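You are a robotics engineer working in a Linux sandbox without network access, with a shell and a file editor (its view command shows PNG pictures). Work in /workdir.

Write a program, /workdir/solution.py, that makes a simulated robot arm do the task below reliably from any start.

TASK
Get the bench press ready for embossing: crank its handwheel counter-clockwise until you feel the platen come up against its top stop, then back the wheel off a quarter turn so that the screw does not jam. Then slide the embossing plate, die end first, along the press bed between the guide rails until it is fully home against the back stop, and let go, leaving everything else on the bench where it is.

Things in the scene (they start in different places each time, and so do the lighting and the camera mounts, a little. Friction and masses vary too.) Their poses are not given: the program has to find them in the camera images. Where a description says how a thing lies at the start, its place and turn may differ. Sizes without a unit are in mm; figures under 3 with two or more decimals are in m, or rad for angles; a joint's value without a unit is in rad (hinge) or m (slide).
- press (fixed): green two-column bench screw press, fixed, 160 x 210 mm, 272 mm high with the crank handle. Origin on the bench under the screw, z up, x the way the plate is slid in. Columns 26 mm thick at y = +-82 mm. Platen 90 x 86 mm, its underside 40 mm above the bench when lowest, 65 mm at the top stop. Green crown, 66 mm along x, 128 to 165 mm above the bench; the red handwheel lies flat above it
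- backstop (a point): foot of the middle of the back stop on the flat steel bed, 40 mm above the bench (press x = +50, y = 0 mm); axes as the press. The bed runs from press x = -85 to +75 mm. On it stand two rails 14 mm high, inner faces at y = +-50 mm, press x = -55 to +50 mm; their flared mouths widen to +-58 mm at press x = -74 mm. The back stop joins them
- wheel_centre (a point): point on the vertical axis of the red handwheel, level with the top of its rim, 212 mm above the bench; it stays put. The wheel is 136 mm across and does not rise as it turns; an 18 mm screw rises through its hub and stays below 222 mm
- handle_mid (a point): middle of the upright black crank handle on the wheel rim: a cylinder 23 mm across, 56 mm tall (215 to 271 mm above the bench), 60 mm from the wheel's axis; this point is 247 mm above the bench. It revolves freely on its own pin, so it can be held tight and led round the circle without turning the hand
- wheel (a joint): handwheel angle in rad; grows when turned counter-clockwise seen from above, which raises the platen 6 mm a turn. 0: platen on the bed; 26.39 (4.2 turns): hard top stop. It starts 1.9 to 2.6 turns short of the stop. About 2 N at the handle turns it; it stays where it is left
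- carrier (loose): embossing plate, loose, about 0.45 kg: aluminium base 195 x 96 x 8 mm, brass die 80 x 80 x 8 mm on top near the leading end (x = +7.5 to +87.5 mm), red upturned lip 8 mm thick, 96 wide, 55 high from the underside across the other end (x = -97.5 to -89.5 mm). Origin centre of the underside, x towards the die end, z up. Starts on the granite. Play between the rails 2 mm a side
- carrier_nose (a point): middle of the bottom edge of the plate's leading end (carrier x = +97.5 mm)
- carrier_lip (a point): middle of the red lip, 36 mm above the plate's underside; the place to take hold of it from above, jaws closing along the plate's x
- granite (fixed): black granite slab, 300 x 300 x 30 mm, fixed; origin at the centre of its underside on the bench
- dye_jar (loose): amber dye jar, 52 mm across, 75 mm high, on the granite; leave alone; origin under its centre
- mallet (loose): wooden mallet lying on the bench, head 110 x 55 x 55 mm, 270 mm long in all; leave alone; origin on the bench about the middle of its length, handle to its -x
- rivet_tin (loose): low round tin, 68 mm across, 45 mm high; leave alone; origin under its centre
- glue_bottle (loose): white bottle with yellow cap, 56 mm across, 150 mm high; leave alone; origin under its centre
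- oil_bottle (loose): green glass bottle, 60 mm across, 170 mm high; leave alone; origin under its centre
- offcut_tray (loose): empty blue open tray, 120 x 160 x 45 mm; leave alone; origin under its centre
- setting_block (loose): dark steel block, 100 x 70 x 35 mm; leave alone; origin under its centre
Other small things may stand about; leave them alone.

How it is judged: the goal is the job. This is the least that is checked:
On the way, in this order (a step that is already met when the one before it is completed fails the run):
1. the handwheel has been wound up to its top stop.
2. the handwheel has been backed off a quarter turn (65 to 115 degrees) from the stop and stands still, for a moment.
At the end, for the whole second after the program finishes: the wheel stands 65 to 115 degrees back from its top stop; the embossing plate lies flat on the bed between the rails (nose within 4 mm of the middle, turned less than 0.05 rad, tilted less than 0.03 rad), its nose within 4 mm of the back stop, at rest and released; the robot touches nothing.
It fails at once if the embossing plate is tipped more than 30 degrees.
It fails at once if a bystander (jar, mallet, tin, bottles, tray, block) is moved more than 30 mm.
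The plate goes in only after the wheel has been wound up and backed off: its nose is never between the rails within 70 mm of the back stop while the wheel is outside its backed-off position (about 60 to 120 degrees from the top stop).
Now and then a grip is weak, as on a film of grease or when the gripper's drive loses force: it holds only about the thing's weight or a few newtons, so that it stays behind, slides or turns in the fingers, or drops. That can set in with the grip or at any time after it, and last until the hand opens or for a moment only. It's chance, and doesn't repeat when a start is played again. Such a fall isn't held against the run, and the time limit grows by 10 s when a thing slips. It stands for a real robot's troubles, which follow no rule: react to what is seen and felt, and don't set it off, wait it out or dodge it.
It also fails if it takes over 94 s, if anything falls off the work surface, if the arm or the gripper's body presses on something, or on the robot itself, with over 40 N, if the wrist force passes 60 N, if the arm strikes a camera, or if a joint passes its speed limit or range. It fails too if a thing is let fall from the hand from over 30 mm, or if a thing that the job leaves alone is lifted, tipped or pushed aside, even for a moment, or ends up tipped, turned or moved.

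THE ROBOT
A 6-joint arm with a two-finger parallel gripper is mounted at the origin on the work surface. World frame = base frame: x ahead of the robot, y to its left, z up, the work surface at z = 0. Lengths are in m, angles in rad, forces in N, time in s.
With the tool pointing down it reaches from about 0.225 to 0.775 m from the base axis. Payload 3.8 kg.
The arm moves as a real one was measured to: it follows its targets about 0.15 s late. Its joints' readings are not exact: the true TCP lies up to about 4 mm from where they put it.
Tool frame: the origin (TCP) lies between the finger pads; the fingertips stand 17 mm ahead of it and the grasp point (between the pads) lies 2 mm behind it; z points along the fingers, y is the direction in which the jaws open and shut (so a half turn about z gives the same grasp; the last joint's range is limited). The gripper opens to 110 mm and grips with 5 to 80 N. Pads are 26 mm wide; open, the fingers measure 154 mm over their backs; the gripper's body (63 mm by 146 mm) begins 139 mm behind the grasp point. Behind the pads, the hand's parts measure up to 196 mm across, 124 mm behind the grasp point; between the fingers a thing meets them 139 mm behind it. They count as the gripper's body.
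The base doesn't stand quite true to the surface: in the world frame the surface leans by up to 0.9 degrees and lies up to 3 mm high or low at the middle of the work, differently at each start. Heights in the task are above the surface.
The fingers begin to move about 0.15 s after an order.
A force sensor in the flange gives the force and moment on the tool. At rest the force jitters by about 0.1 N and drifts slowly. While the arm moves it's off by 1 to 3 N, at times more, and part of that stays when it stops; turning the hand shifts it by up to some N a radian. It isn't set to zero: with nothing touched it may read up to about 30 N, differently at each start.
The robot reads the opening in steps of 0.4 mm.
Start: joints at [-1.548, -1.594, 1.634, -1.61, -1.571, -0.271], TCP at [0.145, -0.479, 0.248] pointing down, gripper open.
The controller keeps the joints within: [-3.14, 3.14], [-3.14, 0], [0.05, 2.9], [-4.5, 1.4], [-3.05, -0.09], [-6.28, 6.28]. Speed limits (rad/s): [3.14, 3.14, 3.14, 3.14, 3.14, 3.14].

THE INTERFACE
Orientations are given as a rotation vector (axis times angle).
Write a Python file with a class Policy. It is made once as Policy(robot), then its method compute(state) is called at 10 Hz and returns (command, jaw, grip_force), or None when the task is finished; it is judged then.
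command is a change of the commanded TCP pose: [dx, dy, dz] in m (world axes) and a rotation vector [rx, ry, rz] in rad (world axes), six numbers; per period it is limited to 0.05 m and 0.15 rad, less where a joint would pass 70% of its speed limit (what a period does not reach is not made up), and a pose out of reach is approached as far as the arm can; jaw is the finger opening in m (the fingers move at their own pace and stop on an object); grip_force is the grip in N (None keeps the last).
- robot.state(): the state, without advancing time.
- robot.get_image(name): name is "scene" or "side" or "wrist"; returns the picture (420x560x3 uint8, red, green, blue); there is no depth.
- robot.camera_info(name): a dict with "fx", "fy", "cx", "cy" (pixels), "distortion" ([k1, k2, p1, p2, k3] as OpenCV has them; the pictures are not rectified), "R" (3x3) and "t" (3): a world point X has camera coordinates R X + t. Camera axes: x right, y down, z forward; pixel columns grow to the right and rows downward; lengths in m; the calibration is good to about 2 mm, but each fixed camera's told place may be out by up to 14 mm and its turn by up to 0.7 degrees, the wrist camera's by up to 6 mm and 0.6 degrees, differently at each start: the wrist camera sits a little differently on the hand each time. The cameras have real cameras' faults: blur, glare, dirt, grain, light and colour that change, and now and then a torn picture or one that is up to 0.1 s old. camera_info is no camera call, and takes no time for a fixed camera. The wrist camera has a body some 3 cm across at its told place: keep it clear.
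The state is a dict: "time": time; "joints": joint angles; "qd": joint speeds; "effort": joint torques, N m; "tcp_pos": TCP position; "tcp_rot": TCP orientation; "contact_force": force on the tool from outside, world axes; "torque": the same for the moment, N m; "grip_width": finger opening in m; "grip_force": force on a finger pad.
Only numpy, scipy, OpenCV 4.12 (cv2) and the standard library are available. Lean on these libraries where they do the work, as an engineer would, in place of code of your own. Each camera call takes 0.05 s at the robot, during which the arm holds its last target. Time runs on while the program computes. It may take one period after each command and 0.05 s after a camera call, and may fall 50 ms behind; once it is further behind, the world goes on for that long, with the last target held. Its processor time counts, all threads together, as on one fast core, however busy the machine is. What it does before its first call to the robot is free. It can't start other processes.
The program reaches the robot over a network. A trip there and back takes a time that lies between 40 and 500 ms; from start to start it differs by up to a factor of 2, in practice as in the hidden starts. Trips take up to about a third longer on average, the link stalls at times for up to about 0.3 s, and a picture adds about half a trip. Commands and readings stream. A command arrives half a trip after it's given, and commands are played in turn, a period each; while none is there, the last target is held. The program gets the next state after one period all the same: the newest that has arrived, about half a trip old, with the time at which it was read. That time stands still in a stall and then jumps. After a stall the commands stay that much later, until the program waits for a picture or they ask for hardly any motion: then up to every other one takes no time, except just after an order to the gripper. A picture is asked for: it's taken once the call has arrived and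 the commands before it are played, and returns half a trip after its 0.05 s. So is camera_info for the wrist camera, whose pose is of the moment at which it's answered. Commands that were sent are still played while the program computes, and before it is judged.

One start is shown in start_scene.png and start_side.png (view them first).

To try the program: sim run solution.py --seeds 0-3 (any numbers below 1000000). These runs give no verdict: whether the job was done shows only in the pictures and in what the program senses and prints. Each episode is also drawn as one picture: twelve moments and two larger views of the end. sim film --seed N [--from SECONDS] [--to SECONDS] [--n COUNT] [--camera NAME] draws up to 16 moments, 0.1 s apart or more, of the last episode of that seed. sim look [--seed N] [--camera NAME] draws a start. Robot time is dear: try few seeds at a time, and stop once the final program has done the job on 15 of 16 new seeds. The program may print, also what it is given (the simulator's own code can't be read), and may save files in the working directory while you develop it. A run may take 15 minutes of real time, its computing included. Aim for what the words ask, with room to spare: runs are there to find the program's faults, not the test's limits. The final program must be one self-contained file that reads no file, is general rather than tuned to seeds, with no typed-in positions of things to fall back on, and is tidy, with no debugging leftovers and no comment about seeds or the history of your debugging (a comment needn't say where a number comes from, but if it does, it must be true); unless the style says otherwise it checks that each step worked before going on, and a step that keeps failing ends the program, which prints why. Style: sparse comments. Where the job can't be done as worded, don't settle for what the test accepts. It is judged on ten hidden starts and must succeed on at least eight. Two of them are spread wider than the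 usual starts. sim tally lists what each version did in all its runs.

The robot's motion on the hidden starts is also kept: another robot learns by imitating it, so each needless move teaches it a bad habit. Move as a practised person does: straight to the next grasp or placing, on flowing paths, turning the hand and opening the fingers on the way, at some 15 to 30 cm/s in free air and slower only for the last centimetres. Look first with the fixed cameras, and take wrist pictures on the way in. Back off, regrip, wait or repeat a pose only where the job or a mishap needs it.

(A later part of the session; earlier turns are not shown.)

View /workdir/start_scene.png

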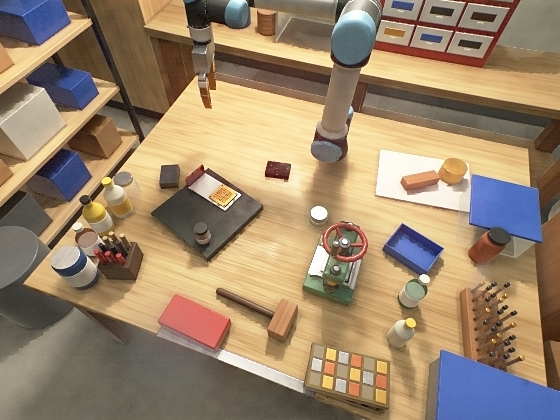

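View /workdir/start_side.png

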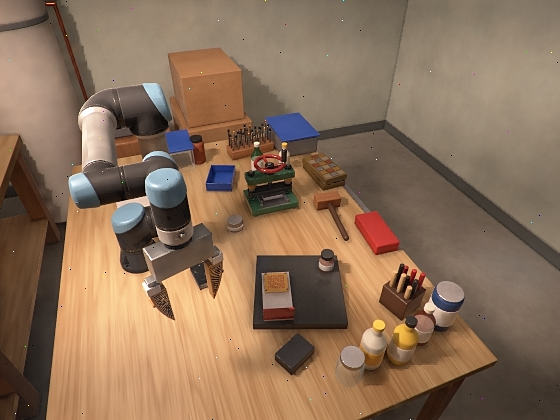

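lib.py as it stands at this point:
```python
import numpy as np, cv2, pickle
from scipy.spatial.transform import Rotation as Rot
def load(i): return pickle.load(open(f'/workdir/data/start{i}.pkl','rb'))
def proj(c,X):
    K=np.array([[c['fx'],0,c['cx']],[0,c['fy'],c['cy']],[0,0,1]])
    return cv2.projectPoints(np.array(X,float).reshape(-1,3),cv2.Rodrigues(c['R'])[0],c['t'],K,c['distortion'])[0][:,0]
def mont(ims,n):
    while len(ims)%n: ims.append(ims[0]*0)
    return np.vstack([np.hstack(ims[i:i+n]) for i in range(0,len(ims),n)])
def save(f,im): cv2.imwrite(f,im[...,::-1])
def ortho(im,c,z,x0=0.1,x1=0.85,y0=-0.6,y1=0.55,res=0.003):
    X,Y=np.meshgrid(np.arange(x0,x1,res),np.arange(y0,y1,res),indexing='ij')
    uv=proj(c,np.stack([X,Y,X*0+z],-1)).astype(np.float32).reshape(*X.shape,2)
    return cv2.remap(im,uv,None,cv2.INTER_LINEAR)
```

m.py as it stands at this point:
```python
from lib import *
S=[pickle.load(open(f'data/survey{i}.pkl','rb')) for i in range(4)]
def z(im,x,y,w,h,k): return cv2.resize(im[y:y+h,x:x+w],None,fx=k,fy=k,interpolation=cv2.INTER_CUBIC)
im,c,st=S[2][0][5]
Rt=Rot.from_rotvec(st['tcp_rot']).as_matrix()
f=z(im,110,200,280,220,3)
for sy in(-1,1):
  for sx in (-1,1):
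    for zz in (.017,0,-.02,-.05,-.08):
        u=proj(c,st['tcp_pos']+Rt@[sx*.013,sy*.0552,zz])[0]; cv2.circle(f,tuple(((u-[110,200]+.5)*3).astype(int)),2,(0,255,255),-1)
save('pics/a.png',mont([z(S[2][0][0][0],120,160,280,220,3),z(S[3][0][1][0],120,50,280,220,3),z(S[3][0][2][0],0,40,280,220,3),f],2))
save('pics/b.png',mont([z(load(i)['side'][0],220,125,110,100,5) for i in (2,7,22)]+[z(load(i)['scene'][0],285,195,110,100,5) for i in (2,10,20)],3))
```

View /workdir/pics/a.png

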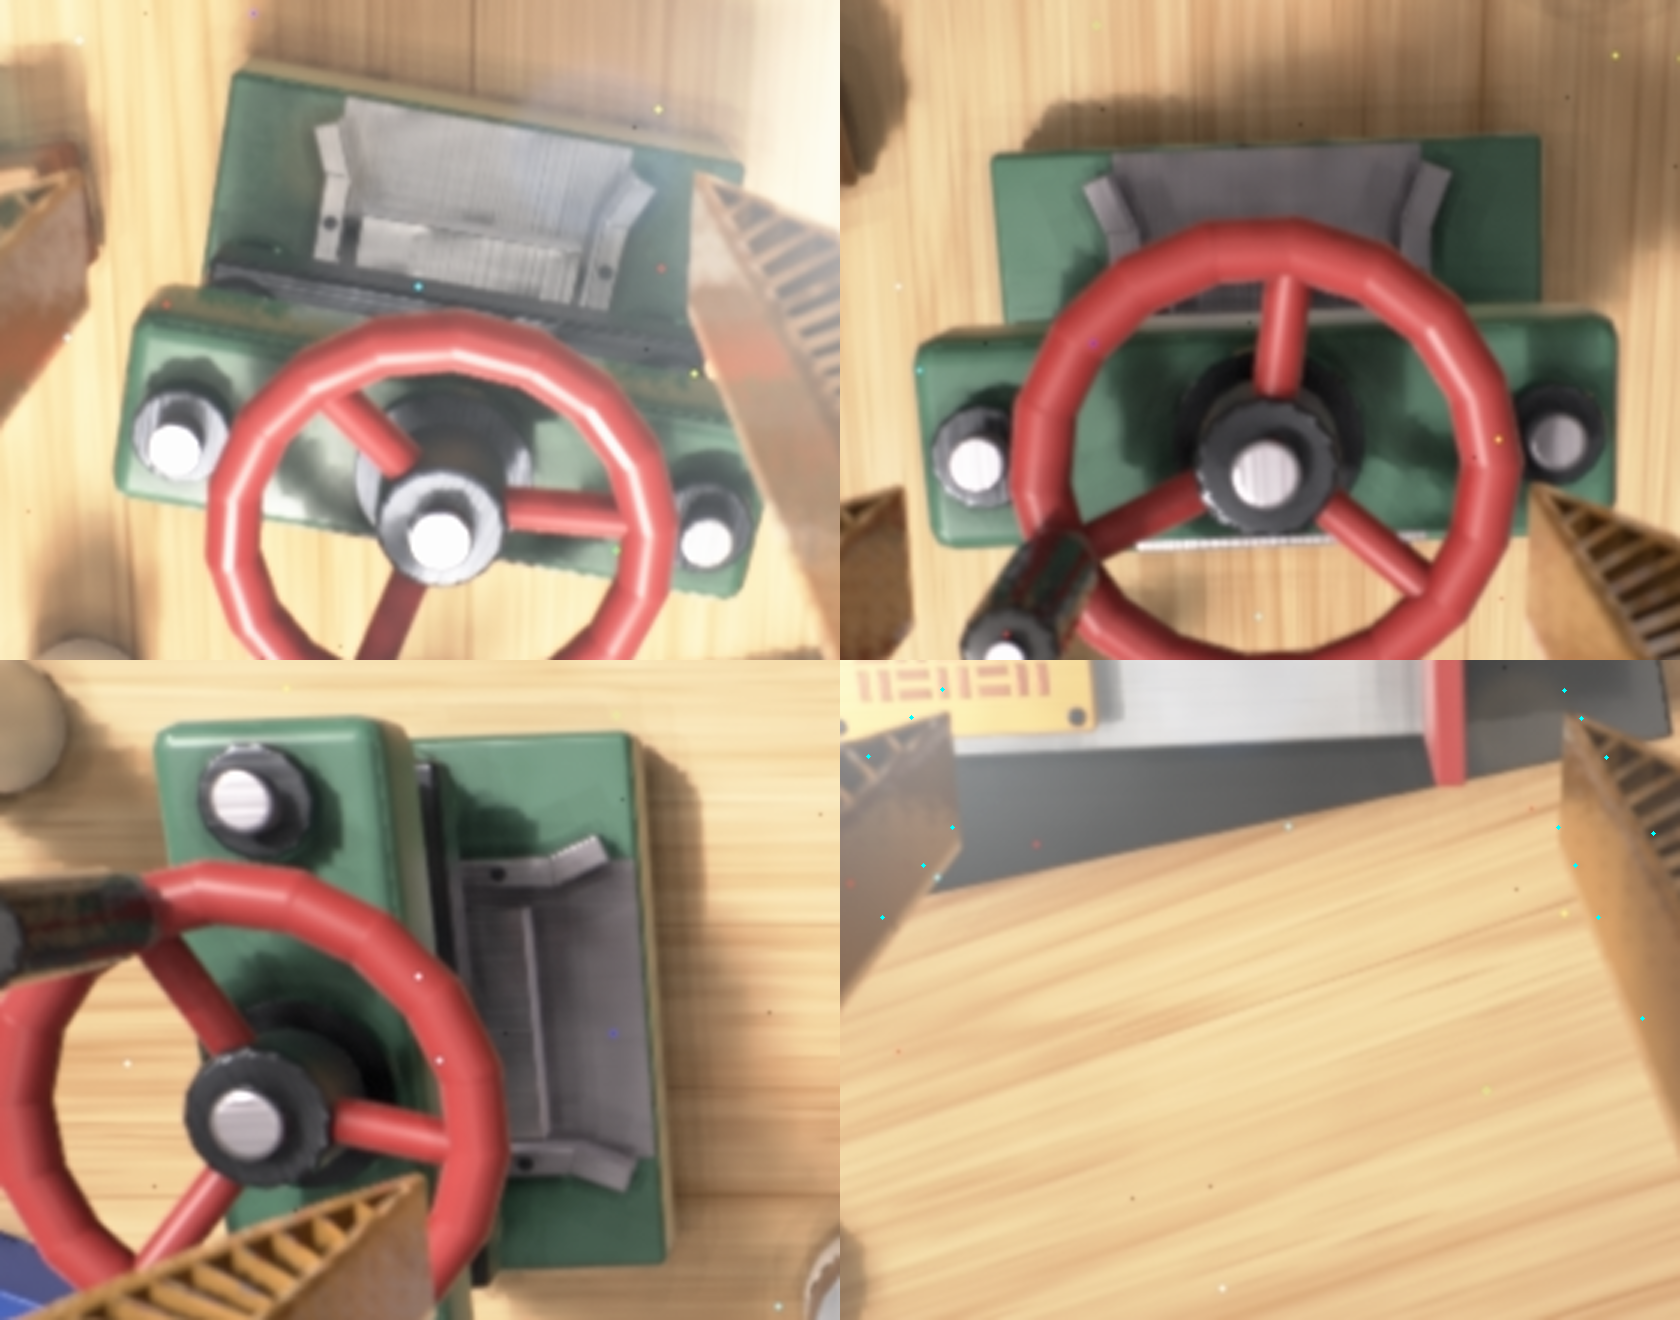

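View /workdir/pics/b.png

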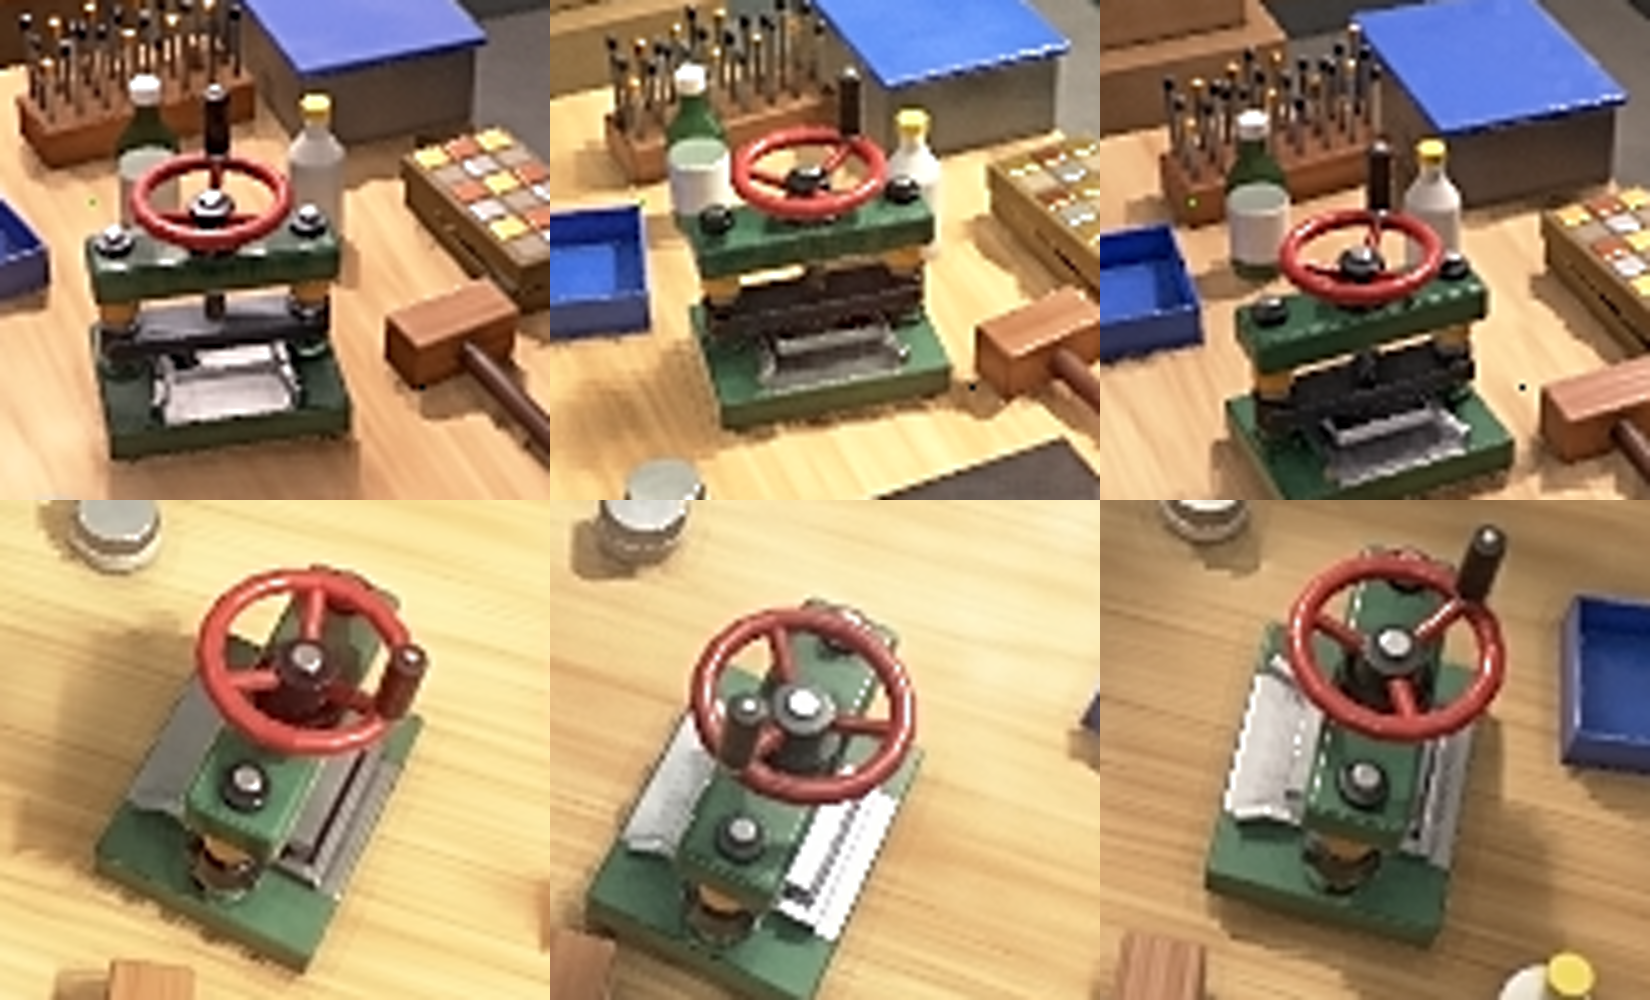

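```bash
cd /workdir; cat > vision.py <<'E'
"""Wind the bench press up, back it off a quarter turn and slide the embossing plate home."""
from collections import deque, namedtuple
from itertools import product

import cv2
import numpy as np
from scipy import fft
from scipy.interpolate import BPoly
from scipy.linalg import block_diag
from scipy.ndimage import maximum_filter1d
from scipy.spatial.transform import Rotation

cv2.setNumThreads(1)

PERIOD = 0.1
TURN = 2 * np.pi
X, Y, Z = np.eye(3)
MID_REACH = np.array([0.5, 0.0, 0.0])

# Boxes are (low corner, high corner) in the frame of their part.
BASE = np.array([[-0.085, -0.105, 0.0], [0.075, 0.105, 0.038]])
CROWN = np.array([[-0.033, -0.105, 0.128], [0.033, 0.105, 0.165]])
RAM = np.array([[-0.026, -0.103, 0.04], [0.026, 0.103, 0.128]])
SHEET = np.array([[-0.0975, -0.048, 0.0], [0.0975, 0.048, 0.008]])
DIE = np.array([[0.0075, -0.04, 0.008], [0.0875, 0.04, 0.016]])
LIP = np.array([[-0.0975, -0.048, 0.0], [-0.0895, 0.048, 0.055]])
CRANK_RADIUS, RIM_RADIUS, RIM_TUBE, RIM_Z = 0.06, 0.06, 0.0075, 0.2045
HANDLE_RADIUS, HANDLE_FOOT, HANDLE_TOP = 0.0115, 0.215, 0.271
GRANITE_Z, BED_Z = 0.03, 0.04
JAR_RADIUS, JAR_HEIGHT = 0.026, 0.075

# Picture features.
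LIGHT, RED, YELLOW, GREEN, ANY = range(5)

# Layout of the estimate.
BENCH, PRESS, WHEEL, PLATE = slice(0, 3), slice(3, 6), 6, slice(7, 13)
CAMERA = {"scene": slice(13, 19), "side": slice(19, 25), "wrist": slice(25, 31)}
KEPT = 31
ARM_ERROR, EDGE_BIAS = slice(31, 37), 37


class Failure(Exception):
    pass


def pose(position=(0, 0, 0), rotvec=(0, 0, 0)):
    matrix = np.eye(4)
    matrix[:3, :3] = cv2.Rodrigues(np.array(rotvec, float))[0]
    matrix[:3, 3] = position
    return matrix


def apply(matrix, points):
    return np.asarray(points) @ matrix[:3, :3].T + matrix[:3, 3]


def unit(vectors):
    return vectors / (np.linalg.norm(vectors, axis=-1, keepdims=True) + 1e-12)


def wrap(angle):
    return (angle + np.pi) % TURN - np.pi


def radial(angle):
    return np.stack([np.cos(angle), np.sin(angle), np.zeros_like(angle)], -1)


# Outlines: one row of (point, tangent, outward direction, feature) per sample.

def outline(core, tangent, outward, radius, eye, feature):
    normal = unit(np.cross(tangent, core - eye))
    normal *= np.sign((normal * outward).sum(1))[:, None]
    return np.column_stack([core + radius * normal, np.broadcast_to(tangent, core.shape),
                            normal, np.full(len(core), feature)])


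def line(start, end, outward, radius, eye, feature):
    span = np.subtract(end, start)
    count = max(2, int(np.linalg.norm(span) / (0.002 + 0.005 * np.linalg.norm(eye - start))))
    core = start + np.outer((np.arange(count) + 0.5) / count, span)
    return outline(core, unit(span), outward, radius, eye, feature)


def rod(start, end, radius, eye, feature):
    side = np.cross(np.subtract(end, start), eye - start)
    return np.vstack([line(start, end, s * side, radius, eye, feature) for s in (-1, 1)])


def box_outline(box, eye, feature, rounding=0.0):
    """Side faces seen at a grazing angle mirror their surroundings and count as background."""
    middle, half = box.mean(0), np.diag((box[1] - box[0]) / 2 - rounding)
    rows = []
    for axis, a, b in product(range(3), (-1, 1), (-1, 1)):
        faces = np.array([a * half[axis - 1], b * half[axis - 2]])
        centre, normals = middle + faces.sum(0), unit(faces)
        facing = normals @ unit(eye - centre)
        seen = facing > 0.4
        if seen[0] != seen[1] and not (rounding and facing.min() > 0.05):
            rows.append(line(centre - half[axis], centre + half[axis], normals[facing.argmin()],
                             rounding, eye, feature))
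    return np.vstack(rows)


def behind_box(points, eye, box, margin=0.003):
    ends = (box + [[-margin], [margin]] - points[:, None]) / (eye - points + 1e-9)[:, None]
    return np.maximum(ends.min(1).max(1), 0) < ends.max(1).min(1)


def behind_wheel(points, eye, angle):
    ray = (eye - points) / (eye - points)[:, 2:]
    level = apply(pose(rotvec=-angle * Z), points + ray * (RIM_Z - points[:, 2:]))
    spot = level[:, 0] + 1j * level[:, 1]
    hidden = abs(abs(spot) - RIM_RADIUS) < RIM_TUBE + 0.004
    hidden |= (abs(spot) < 0.024) | (abs(spot) < RIM_RADIUS) & (abs(spot * np.angle(spot ** 3)) < 0.027)
    return hidden


def behind_handle(points, eye, angle):
    reach = HANDLE_RADIUS * (X + Y)
    box = np.array([HANDLE_FOOT * Z - reach, HANDLE_TOP * Z + reach]) + CRANK_RADIUS * radial(angle)
    return behind_box(points, eye, box)


def rim_outline(eye, x):
    out = radial(np.linspace(0, TURN, 60, endpoint=False))
    return np.vstack([outline(RIM_RADIUS * out + RIM_Z * Z, np.cross(Z, out), s * out, RIM_TUBE, eye, RED)
                      for s in (-1, 1)])


def press_outline(eye, x):
    angle = x[WHEEL] - x[PRESS][2]
    base = box_outline(BASE, eye, GREEN)
    base = base[~behind_box(base[:, :3], eye, CROWN) & ~behind_box(base[:, :3], eye, RAM)]
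    body = np.vstack([base, box_outline(CROWN, eye, GREEN, 0.005)])
    spokes = [rod(0.024 * out + RIM_Z * Z, 0.049 * out + RIM_Z * Z, 0.005, eye, RED)
              for out in radial(angle + np.arange(3) * TURN / 3)]
    rows = np.vstack([body[~behind_wheel(body[:, :3], eye, angle)], rim_outline(eye, x), *spokes])
    foot = CRANK_RADIUS * radial(angle)
    handle = rod(foot + (HANDLE_FOOT + 0.005) * Z, foot + (HANDLE_TOP - 0.005) * Z, HANDLE_RADIUS, eye, ANY)
    return np.vstack([rows[~behind_handle(rows[:, :3], eye, angle)], handle])


def top_outline(box, eye, feature):
    (x0, y0, _), (x1, y1, z) = box
    corners = np.array([[x0, y0, z], [x1, y0, z], [x1, y1, z], [x0, y1, z]])
    return np.vstack([line(a, b, np.cross(b - a, Z), 0, eye, feature)
                      for a, b in zip(corners, np.roll(corners, -1, 0))])


def plate_outline(eye, x):
    sheet = top_outline(SHEET, eye, ANY)
    rows = np.vstack([sheet[~behind_box(sheet[:, :3], eye, DIE, 0)], top_outline(DIE, eye, YELLOW)])
    return np.vstack([rows[~behind_box(rows[:, :3], eye, LIP)], box_outline(LIP, eye, RED)])


def finger_corners(opening, side):
    """Tip corners, then root corners of the inner face and of the back; the camera's side first."""
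    corners = np.array([[s * half, opening / 2 + out, z] for half, out, z in FINGER for s in (-1, 1)])
    return corners * [1, side, 1]


FINGER = [(0.012, 0.0, 0.017), (0.013, 0.0, -0.08), (0.013, 0.033, -0.08)]


def finger_outline(eye, opening):
    rows = []
    for side in (-1, 1):
        near_tip, far_tip, _, far_root, near_back, _ = finger_corners(opening, side)
        rows += [line(near_tip, far_tip, -side * Y, 0, eye, ANY),
                 line(far_tip, (far_tip + far_root) / 2, X, 0, eye, ANY),
                 line(near_tip, (near_tip + near_back) / 2, -X, 0, eye, ANY)]
    return np.vstack(rows)


def sample(image, pixels):
    grid = pixels.reshape(len(pixels), -1, 2).astype(np.float32)
    values = cv2.remap(image, grid, None, cv2.INTER_LINEAR, borderMode=cv2.BORDER_REPLICATE)
    return values.reshape(*pixels.shape[:-1], -1)


class View:
    """A picture with its told calibration; `mount` is relative to `hand` for the wrist camera."""

    def __init__(self, name, image, lens, mount, hand=np.eye(4), opening=None, travel=np.zeros(6)):
        self.name, self.lens, self.mount = name, lens, mount
        self.hand, self.opening, self.travel = hand, opening, travel
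        self.clear = np.zeros(image.shape[:2], np.uint8)
        self.clear[4:-4, 4:-4] = 1
        if name == "wrist":
            image = cv2.medianBlur(image, 3)
            for side in (-1, 1):
                corners = self.project(apply(np.linalg.inv(mount), finger_corners(opening, side)))
                hull = cv2.convexHull(corners.astype(np.int32))
                cv2.fillConvexPoly(self.clear, hull, 0)
                cv2.polylines(self.clear, [hull], True, 0, 24)
        self.colour = cv2.GaussianBlur(image.astype(np.float32), (0, 0), 0.6)
        r, g, b = cv2.split(cv2.log(self.colour + 12))
        self.features = cv2.merge([(r + g + b) / 6, r - g - 0.5 * np.maximum(g - b, 0), g - b, g - r])

    def project(self, points):
        lens = self.lens
        k1, k2, p1, p2, k3 = lens["distortion"]
        x, y = points[..., 0] / points[..., 2], points[..., 1] / points[..., 2]
        r2 = np.minimum(x * x + y * y, 1.5)
        gain = 1 + r2 * (k1 + r2 * (k2 + r2 * k3)) + 2 * (p1 * y + p2 * x)
        return np.stack([lens["fx"] * (x * gain + p2 * r2) + lens["cx"],
                         lens["fy"] * (y * gain + p1 * r2) + lens["cy"]], -1)

    def edge_strength(self, pixels, normals, feature, reach):
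        """Strength of the expected edge at each pixel from -reach to +reach along the normals."""
        across = np.arange(-reach - 1, reach + 2)[:, None, None] * normals[:, None, None]
        along = np.array([[-1.2], [0], [1.2]]) * (normals[:, ::-1] * [1, -1])[:, None, None]
        grid = pixels[:, None, None] + across + along
        colour = sample(self.colour, grid).mean(2)
        level = sample(self.features, grid).mean(2)[np.arange(len(pixels)), :, feature % ANY]
        gate = np.clip((level[:, :-2] - level[:, 2:]) / 0.06, 0, 1)
        gate[feature == ANY] = 1
        return np.linalg.norm(colour[:, :-2] - colour[:, 2:], axis=2) * gate


class Estimate:
    """Iterated Kalman filter over the bench's lean, the parts' poses and the cameras' errors."""

    def __init__(self):
        self.x = np.zeros(EDGE_BIAS + 1)
        spread = np.ones(KEPT)
        spread[BENCH] = 0.003, 0.008, 0.008
        spread[CAMERA["scene"]] = spread[CAMERA["side"]] = [0.007] * 3 + [0.006] * 3
        spread[CAMERA["wrist"]] = [0.003] * 3 + [0.005] * 3
        self.cov = np.diag(spread ** 2)

    def guess(self, index, value, spread):
        index = np.arange(KEPT)[index]
        self.x[index] = value
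        self.cov[index] = self.cov[:, index] = 0
        self.cov[index, index] = np.square(spread)

    def frame(self, part, x=None):
        x = self.x if x is None else x
        bench = pose(MID_REACH + x[0] * Z, (x[1], x[2], 0))
        bench[:3, 3] -= bench[:3, :3] @ MID_REACH
        if part == "press":
            return bench @ pose((*x[PRESS][:2], 0), x[PRESS][2] * Z)
        if part == "plate":
            return bench @ pose(x[PLATE][:3], x[PLATE][5] * Z) @ pose(rotvec=(*x[PLATE][3:5], 0))
        return bench

    def to_camera(self, view, part, x=None):
        x = self.x if x is None else x
        error = x[CAMERA[view.name]]
        camera = view.mount @ pose(error[:3], error[3:])
        if part == "hand":
            return np.linalg.inv(camera)
        return np.linalg.solve(view.hand @ pose(x[ARM_ERROR][:3], x[ARM_ERROR][3:]) @ camera,
                               self.frame(part, x))

    def eye(self, view, part, x=None):
        return np.linalg.inv(self.to_camera(view, part, x))[:3, 3]

    def features(self, view, points):
        return sample(view.features, view.project(apply(self.to_camera(view, "bench"), points)))

    def find_edges(self, view, part, shape, x, shift, reach):
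        """Match the outline to edges, after sliding it as a whole by up to `shift` pixels."""
        rows, camera = shape(self.eye(view, part, x), x), self.to_camera(view, part, x)
        if part != "hand":
            rows = rows[sample(view.clear, view.project(apply(camera, rows[:, :3])))[:, 0] > 0]
        if len(rows) < 20:
            return None
        points = rows[:, :3]
        pixels, ahead, beside = (view.project(apply(camera, points + 1e-3 * step))
                                 for step in (0, rows[:, 3:6], rows[:, 6:9]))
        normals = unit(ahead - pixels)[:, ::-1] * [1, -1]
        normals *= np.sign((normals * (beside - pixels)).sum(1))[:, None]
        span = shift + reach + 1
        strength = view.edge_strength(pixels, normals, rows[:, 9].astype(int), span)
        each = np.arange(len(rows))
        slides = np.mgrid[-shift:shift + 1:2, -shift:shift + 1:2].reshape(2, -1).T
        slides = slides[np.hypot(*slides.T) <= shift]
        centres = np.rint(slides @ normals.T).astype(int) + span
        centre = centres[np.sqrt(maximum_filter1d(strength, 3))[each, centres].sum(1).argmax()]
        window = np.arange(-reach, reach + 1)
        near = strength[each[:, None], centre[:, None] + window] * np.exp(-0.5 * (window / reach) ** 2)
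        peak = centre + window[near.argmax(1)]
        left, top, right = (strength[each, peak + k] for k in (-1, 0, 1))
        offset = peak - span + np.clip(0.5 * (right - left) / np.maximum(2 * top - left - right, 1e-3), -1, 1)
        weight = np.clip((top - 3) / (0.5 * np.median(top) + 3), 0, 1) * (2 * top > left + right)
        return points, normals, pixels + offset[:, None] * normals, weight

    def fit(self, view, part, shape, shift, needed=0.5):
        """Update from one outline in one picture, provided enough of the outline is matched."""
        arm = np.diag([0.0006] * 3 + [0.001] * 3) ** 2 + np.outer(view.travel, view.travel)
        prior = np.linalg.inv(block_diag(self.cov, arm, 0.4 ** 2))
        x = self.x.copy()
        for slide, reach in ((shift, 4), (0, 3), (0, 2)):
            edges = self.find_edges(view, part, shape, x, slide, reach)
            if edges is None:
                return False
            points, normals, targets, weight = edges

            def misfit(x):
                return ((view.project(apply(self.to_camera(view, part, x), points)) - targets) * normals).sum(1)

            error = misfit(x)
            jacobian = np.array([misfit(x + nudge) - error for nudge in 1e-5 * np.eye(len(x))]).T / 1e-5
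            jacobian[:, EDGE_BIAS] = 1
            error += x[EDGE_BIAS]
            trust = weight
            for scale in (3, 2, 1.2, 0.8, 0.8):
                information = prior + (jacobian.T * trust) @ jacobian
                step = np.linalg.solve(information, prior @ (self.x - x) - jacobian.T @ (trust * error))
                rest = error + jacobian @ step
                trust = weight / (1 + (rest / scale) ** 2)
            x += step
        self.last = (view, part, x, points, normals, targets, weight, rest, np.mean(weight * (abs(rest) < 1)))  #DBG
        if np.mean(weight * (abs(rest) < 1)) < needed:
            return False
        self.x[:KEPT], self.cov = x[:KEPT], np.linalg.inv(information)[:KEPT, :KEPT]
        return True


def bench_grid(height, cell):
    x, y = np.mgrid[0.1:0.86:cell, -0.66:0.66:cell]
    return np.stack([x, y, np.full_like(x, height)], -1)


def correlate(plan, templates):
    """Normalised correlation of one picture with a stack of square templates."""
    size = templates.shape[1]
    templates = templates - templates.mean((1, 2), keepdims=True)
    templates /= np.sqrt((templates ** 2).sum((1, 2, 3), keepdims=True))
    padded = np.pad(plan, [(size // 2,) * 2] * 2 + [(0, 0)], "reflect")
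    shape = [fft.next_fast_len(n, True) for n in padded.shape[:2]]
    spectra = fft.rfft2(np.moveaxis(padded, 2, 0), shape) * fft.rfft2(np.moveaxis(templates, 3, 1), shape).conj()
    scores = fft.irfft2(spectra.sum(1), shape)[:, :plan.shape[0], :plan.shape[1]]
    variance = (cv2.blur(plan ** 2, (size, size)) - cv2.blur(plan, (size, size)) ** 2).reshape(plan.shape)
    return scores / (size * np.sqrt(variance.sum(2) + 1e-3))


def best_match(scores, grid, slack):
    """Best template and place on which two cameras agree to within `slack` cells."""
    kernel = np.ones((2 * slack + 1,) * 2, np.uint8)
    total = scores[0] + np.array([cv2.dilate(score, kernel) for score in scores[1]])
    template, i, j = np.unravel_index(total.argmax(), total.shape)
    return template, grid[i, j]


def swing(estimate, view, points, angles):
    """Features at `points` of the press frame, turned to each of the world `angles`."""
    points, out = np.array(points), radial(angles)[:, None]
    turned = points[:, :1] * out + points[:, 1:2] * np.cross(Z, out) + points[:, 2:] * Z
    return estimate.features(view, turned + [*estimate.x[PRESS][:2], 0])


def handle_angle(estimate, views):
    """The handle is dark, hides the red rim, and stands at the end of one of three spokes."""
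    angles = np.radians(np.arange(0, 360, 2.0))
    heights = np.linspace(HANDLE_FOOT + 0.005, HANDLE_TOP - 0.012, 8)
    spokes = handle = 0
    for view in views:
        spokes += swing(estimate, view, [(r, 0, RIM_Z) for r in np.linspace(0.028, 0.048, 6)], angles)[..., RED].mean(1)
        shaft = swing(estimate, view, [(CRANK_RADIUS, 0, z) for z in heights], angles)
        handle -= shaft[..., LIGHT].max(1) + abs(shaft[..., RED]).max(1)
    spoke = spokes.reshape(3, -1).sum(0).argmax() + np.arange(3) * len(angles) // 3
    estimate.hs = np.sort(handle[spoke])  #DBG
    return angles[spoke[handle[spoke].argmax()]]


def find_press(estimate, views):
    cell = 0.004
    grid = bench_grid(RIM_Z, cell)
    ring = np.exp(-((np.hypot(*np.mgrid[-20:21, -20:21]) * cell - RIM_RADIUS) / RIM_TUBE) ** 2)
    scores = [correlate(estimate.features(view, grid)[..., [RED]], np.float32(ring)[None, ..., None])
              for view in views]
    _, centre = best_match(scores, grid, 10)
    estimate.guess(PRESS, (*centre[:2], 0), (0.03, 0.03, 1))
    views = [view for view in views if estimate.fit(view, "press", rim_outline, 10, 0.35)]
    if not views:
        return False
    # The body looks alike from both ends: the mouth is the end that faces the plate.
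    away = estimate.x[PRESS][:2] - estimate.x[PLATE][:2]
    yaws = np.arctan2(away[1], away[0]) + np.radians(np.arange(-90, 90, 2.0))
    paint = [(x, y, box[1, 2]) for box in (BASE, CROWN) for x in np.linspace(*box[:, 0] * 0.85, 8)
             for y in (-0.097, -0.075, 0.075, 0.097)]
    green = sum(np.clip(swing(estimate, view, paint, yaws)[..., GREEN], -0.4, 0.3).mean(1) for view in views)
    estimate.guess([PRESS.stop - 1, WHEEL], (yaws[green.argmax()], handle_angle(estimate, views)), 0.1)
    return any([estimate.fit(view, "press", press_outline, 0, 0.35) for view in views])


def plate_template(yaw, ray, cell, half=22):
    template = np.zeros((2 * half + 1, 2 * half + 1, 3), np.float32)
    faces = [(box[0, 0], box[1, 2], box[1, 0], box[1, 2], box[1, 1], look)
             for box, look in ((SHEET, (0.5, 0, 0)), (DIE, (0.45, 0, 0.7)), (LIP, (0.15, 0.8, 0)))]
    faces.append((LIP[:, 0].mean(), 0, LIP[:, 0].mean(), *faces[-1][3:]))
    for x0, z0, x1, z1, y, look in faces:
        corners = apply(pose(-0.01 * Z, yaw * Z), [[x0, -y, z0], [x1, -y, z1], [x1, y, z1], [x0, y, z0]])
        corners -= corners[:, 2:] * ray / ray[2]
        cv2.fillConvexPoly(template, np.int32(np.rint((corners[:, 1::-1] / cell + half) * 16)), look, shift=4)
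    return cv2.GaussianBlur(template, (0, 0), 0.8)


def find_plate(estimate, views, flat=True):
    cell, yaws = 0.007, np.radians(np.arange(0, 360, 10.0))
    grid = bench_grid(GRANITE_Z + 0.01, cell)
    scores = []
    for view in views:
        ray = MID_REACH - estimate.eye(view, "bench")
        templates = np.array([plate_template(yaw, ray, cell) for yaw in yaws])
        scores.append(correlate(estimate.features(view, grid)[..., :3], templates))
    turn, centre = best_match(scores, grid, 5)
    lift, tilt = (0.0002, 0.0005) if flat else (0.015, 0.12)
    estimate.guess(PLATE, (*centre[:2], GRANITE_Z, 0, 0, yaws[turn]), (0.03, 0.03, lift, tilt, tilt, 0.15))
    return any([estimate.fit(view, "plate", plate_outline, shift, 0.35) for view, shift in zip(views, (4, 14))])


def find_jar(estimate, views):
    """The jar's place on the granite, from its pale label under a dark lid, or None."""
    plate = np.linalg.solve(estimate.frame("bench"), estimate.frame("plate"))
    local = np.mgrid[-0.25:0.25:0.006, -0.27:0.27:0.006, 0:1].reshape(3, -1).T
    spots = apply(plate, local[(abs(local[:, :2]) > SHEET[1, :2] + JAR_RADIUS).any(1)])
    return spots
E
cat >> lib.py <<'E'
def campose(c):
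    T=np.eye(4);T[:3,:3]=c['R'];T[:3,3]=c['t'];return np.linalg.inv(T)
def draw(e,V,k=3,size=None,last=None):
    view,part,x,points,normals,targets,weight,rest,q=last or e.last
    px=view.project(V.apply(e.to_camera(view,part,x),points))
    c=(px.min(0)+px.max(0))/2; size=size or 400; o=c-size/k/2
    M=np.array([[k,0,-o[0]*k],[0,k,-o[1]*k]])
    im=cv2.warpAffine(view.colour,M,(size,size),flags=cv2.INTER_CUBIC).clip(0,255); im=(im*min(2.5,250/np.percentile(im,98))).clip(0,255).astype(np.uint8)
    for p,t,w,r in zip(px,targets,weight,rest):
        cv2.circle(im,tuple(np.rint((p-o)*k).astype(int)),1,(0,255,255) if w>.5 and abs(r)<1 else (255,0,255),-1)
    cv2.putText(im,'%.2f'%q,(5,15),0,.5,(0,0,255),2)
    return im
E
cat > m.py <<'E'
from lib import *
import vision as V, time
np.set_printoptions(precision=3,suppress=True,linewidth=200)
A=[];B=[];C=[]
class E(V.Estimate):
    def fit(s,view,part,shape,*a):
        ok=super().fit(view,part,shape,*a); s.q.append(round(float(s.last[-1]),2))
        s.l.append((shape,s.last))
        return ok
for i in range(24):
    d=load(i); t=time.process_time(); vs=[V.View(n,d[n][0],d[n+'_info'],campose(d[n+'_info'])) for n in('scene','side')]
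    e=E();e.q=[];e.l=[]; a=V.find_plate(e,vs); t1=time.process_time(); b=V.find_press(e,vs); t2=time.process_time()
    H=V.pose(d['state']['tcp_pos'],d['state']['tcp_rot'])
    w=V.View('wrist',d['wrist'][0],d['wrist_info'],np.linalg.inv(H)@campose(d['wrist_info']),H,.11)
    e.fit(w,'hand',lambda eye,x:V.finger_outline(eye,.11),16)
    for sh,l in e.l:
        if sh is V.plate_outline: A.append(draw(e,V,2.5,200,l))
        elif sh is V.press_outline: B.append(draw(e,V,2.2,220,l))
    C.append(draw(e,V,.8,320)[80:240])
    print(i,a,b,e.q,e.x[V.PRESS],np.degrees(V.wrap(e.x[6]-e.x[5])).round(),e.hs,'%.2f %.2f'%(t1-t,t2-t1),e.x[25:31]*1000)
save('pics/a.png',mont(A,8));save('pics/b.png',mont(B,8));save('pics/c.png',mont(C,5))
E
OPENBLAS_NUM_THREADS=1 python3 m.py
```

View /workdir/pics/a.png

View /workdir/pics/b.png

```text
0 True True [0.92, 0.75, 0.71, 0.77, 0.7, 0.65, 0.76] [0.563 0.156 1.36 ] -24.0 [-6.306 -6.071 -5.042] 0.13 0.07 [-1.264 -0.73   3.525  5.787  2.906  7.224]
1 True True [0.77, 0.88, 0.66, 0.63, 0.65, 0.66, 0.87] [0.57  0.207 1.767] -133.0 [-6.036 -5.61  -4.365] 0.12 0.07 [ 3.739 -0.667  3.527  4.635  3.851  4.651]
2 True True [0.84, 0.81, 0.69, 0.85, 0.62, 0.71, 0.72] [0.543 0.169 1.402] -18.0 [-6.71  -5.939 -5.152] 0.14 0.07 [-0.744 -1.37   1.213  4.579 -0.396  0.869]
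3 True True [0.74, 0.71, 0.77, 0.85, 0.64, 0.74, 0.56] [0.527 0.161 1.631] -69.0 [-6.106 -5.538 -5.093] 0.10 0.07 [-0.063  1.71   5.255  3.095  2.83   5.774]
4 True True [0.75, 0.77, 0.75, 0.77, 0.67, 0.67, 0.8] [0.514 0.291 1.387] -15.0 [-6.381 -5.987 -4.845] 0.10 0.07 [ 0.79   2.609 -0.53  -0.711 -1.052  3.47 ]
5 True True [0.8, 0.74, 0.73, 0.8, 0.61, 0.72, 0.92] [0.581 0.189 1.509] 54.0 [-6.25  -5.979 -4.52 ] 0.10 0.07 [-1.004  6.282  1.926  0.589 -0.052  1.226]
6 True True [0.87, 0.81, 0.74, 0.59, 0.71, 0.61, 0.78] [0.578 0.166 1.52 ] 101.0 [-6.122 -5.268 -4.398] 0.10 0.07 [-0.664  0.103  6.713  2.294 -1.115  2.531]
7 True True [0.87, 0.81, 0.82, 0.77, 0.75, 0.65, 0.76] [0.558 0.21  1.459] -54.0 [-6.072 -5.956 -4.683] 0.11 0.07 [0.592 0.852 3.727 3.043 4.964 6.734]
8 True True [0.75, 0.69, 0.69, 0.86, 0.73, 0.74, 0.45] [0.553 0.206 1.692] -19.0 [-6.506 -6.103 -5.227] 0.10 0.07 [0. 0. 0. 0. 0. 0.]
9 True True [0.89, 0.67, 0.74, 0.55, 0.64, 0.6, 0.75] [0.545 0.253 1.7  ] -119.0 [-6.127 -5.744 -4.961] 0.09 0.07 [-1.751  1.977  4.176  2.044 -1.136  3.135]
10 True True [0.82, 0.69, 0.68, 0.77, 0.65, 0.77, 0.79] [0.595 0.159 1.412] -107.0 [-6.108 -5.633 -4.477] 0.10 0.07 [ 4.226 -0.286 -0.979  3.822  2.44   6.466]
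11 True True [0.78, 0.68, 0.53, 0.83, 0.62, 0.71, 0.78] [0.525 0.176 1.362] 30.0 [-6.24  -6.036 -4.838] 0.09 0.07 [-1.228 -1.935 -0.462  4.028 -2.585  0.439]
12 True True [0.81, 0.73, 0.76, 0.75, 0.75, 0.7, 0.81] [0.537 0.217 1.426] -140.0 [-6.037 -5.635 -4.566] 0.09 0.07 [1.367 2.453 6.8   3.8   0.581 2.307]
13 True True [0.83, 0.81, 0.83, 0.64, 0.69, 0.59, 0.72] [0.569 0.248 1.475] 37.0 [-5.756 -5.684 -4.822] 0.09 0.07 [-3.446  1.021  5.235  0.975  1.179  2.383]
14 True True [0.81, 0.79, 0.75, 0.8, 0.63, 0.79, 0.66] [0.581 0.169 1.73 ] 49.0 [-6.244 -5.566 -4.451] 0.10 0.07 [-1.415 -0.704  3.154  3.853  3.198  3.476]
15 True True [0.83, 0.73, 0.73, 0.89, 0.66, 0.83, 0.75] [0.572 0.201 1.36 ] -78.0 [-5.742 -5.539 -4.49 ] 0.09 0.07 [4.218 0.925 6.485 3.717 8.062 3.334]
16 True True [0.7, 0.76, 0.76, 0.87, 0.71, 0.76, 0.94] [0.568 0.172 1.521] 69.0 [-6.448 -5.688 -4.601] 0.10 0.07 [ 1.137 -1.856  5.043  5.997  0.417  0.791]
17 True True [0.79, 0.78, 0.77, 0.73, 0.66, 0.61, 0.77] [0.542 0.173 1.518] -19.0 [-6.087 -5.846 -4.758] 0.09 0.07 [1.257 4.224 5.813 0.885 0.165 0.14 ]
18 True True [0.71, 0.79, 0.77, 0.78, 0.71, 0.69, 0.65] [0.559 0.197 1.371] 73.0 [-6.154 -5.846 -4.792] 0.10 0.07 [ 0.283 -2.338  4.621  2.234 -1.504 -1.531]
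19 True True [0.78, 0.68, 0.76, 0.79, 0.75, 0.71, 0.92] [0.544 0.215 1.389] -34.0 [-6.389 -5.787 -4.555] 0.10 0.07 [ 3.317  0.576  2.811  2.226  1.547 -1.298]
20 True True [0.84, 0.71, 0.67, 0.92, 0.58, 0.76, 0.66] [0.549 0.167 1.589] 51.0 [-6.281 -5.576 -4.174] 0.09 0.07 [ 0.55  -0.535  4.173 -2.276  0.431  4.454]
21 True True [0.81, 0.79, 0.76, 0.75, 0.67, 0.74, 0.58] [0.585 0.181 1.383] -87.0 [-5.807 -5.484 -4.768] 0.09 0.07 [-0.912  2.622  4.423 -0.552  2.225  1.548]
22 True True [0.74, 0.76, 0.72, 0.78, 0.65, 0.73, 0.7] [0.539 0.154 1.666] -43.0 [-6.681 -6.302 -5.206] 0.10 0.07 [-0.508  0.983  0.601  3.722  0.107  5.819]
23 True True [0.82, 0.81, 0.84, 0.78, 0.67, 0.74, 0.7] [0.566 0.188 1.392] -102.0 [-6.08  -5.729 -4.672] 0.10 0.07 [-1.114 -1.491  6.768  2.675  2.12  -1.531]
```

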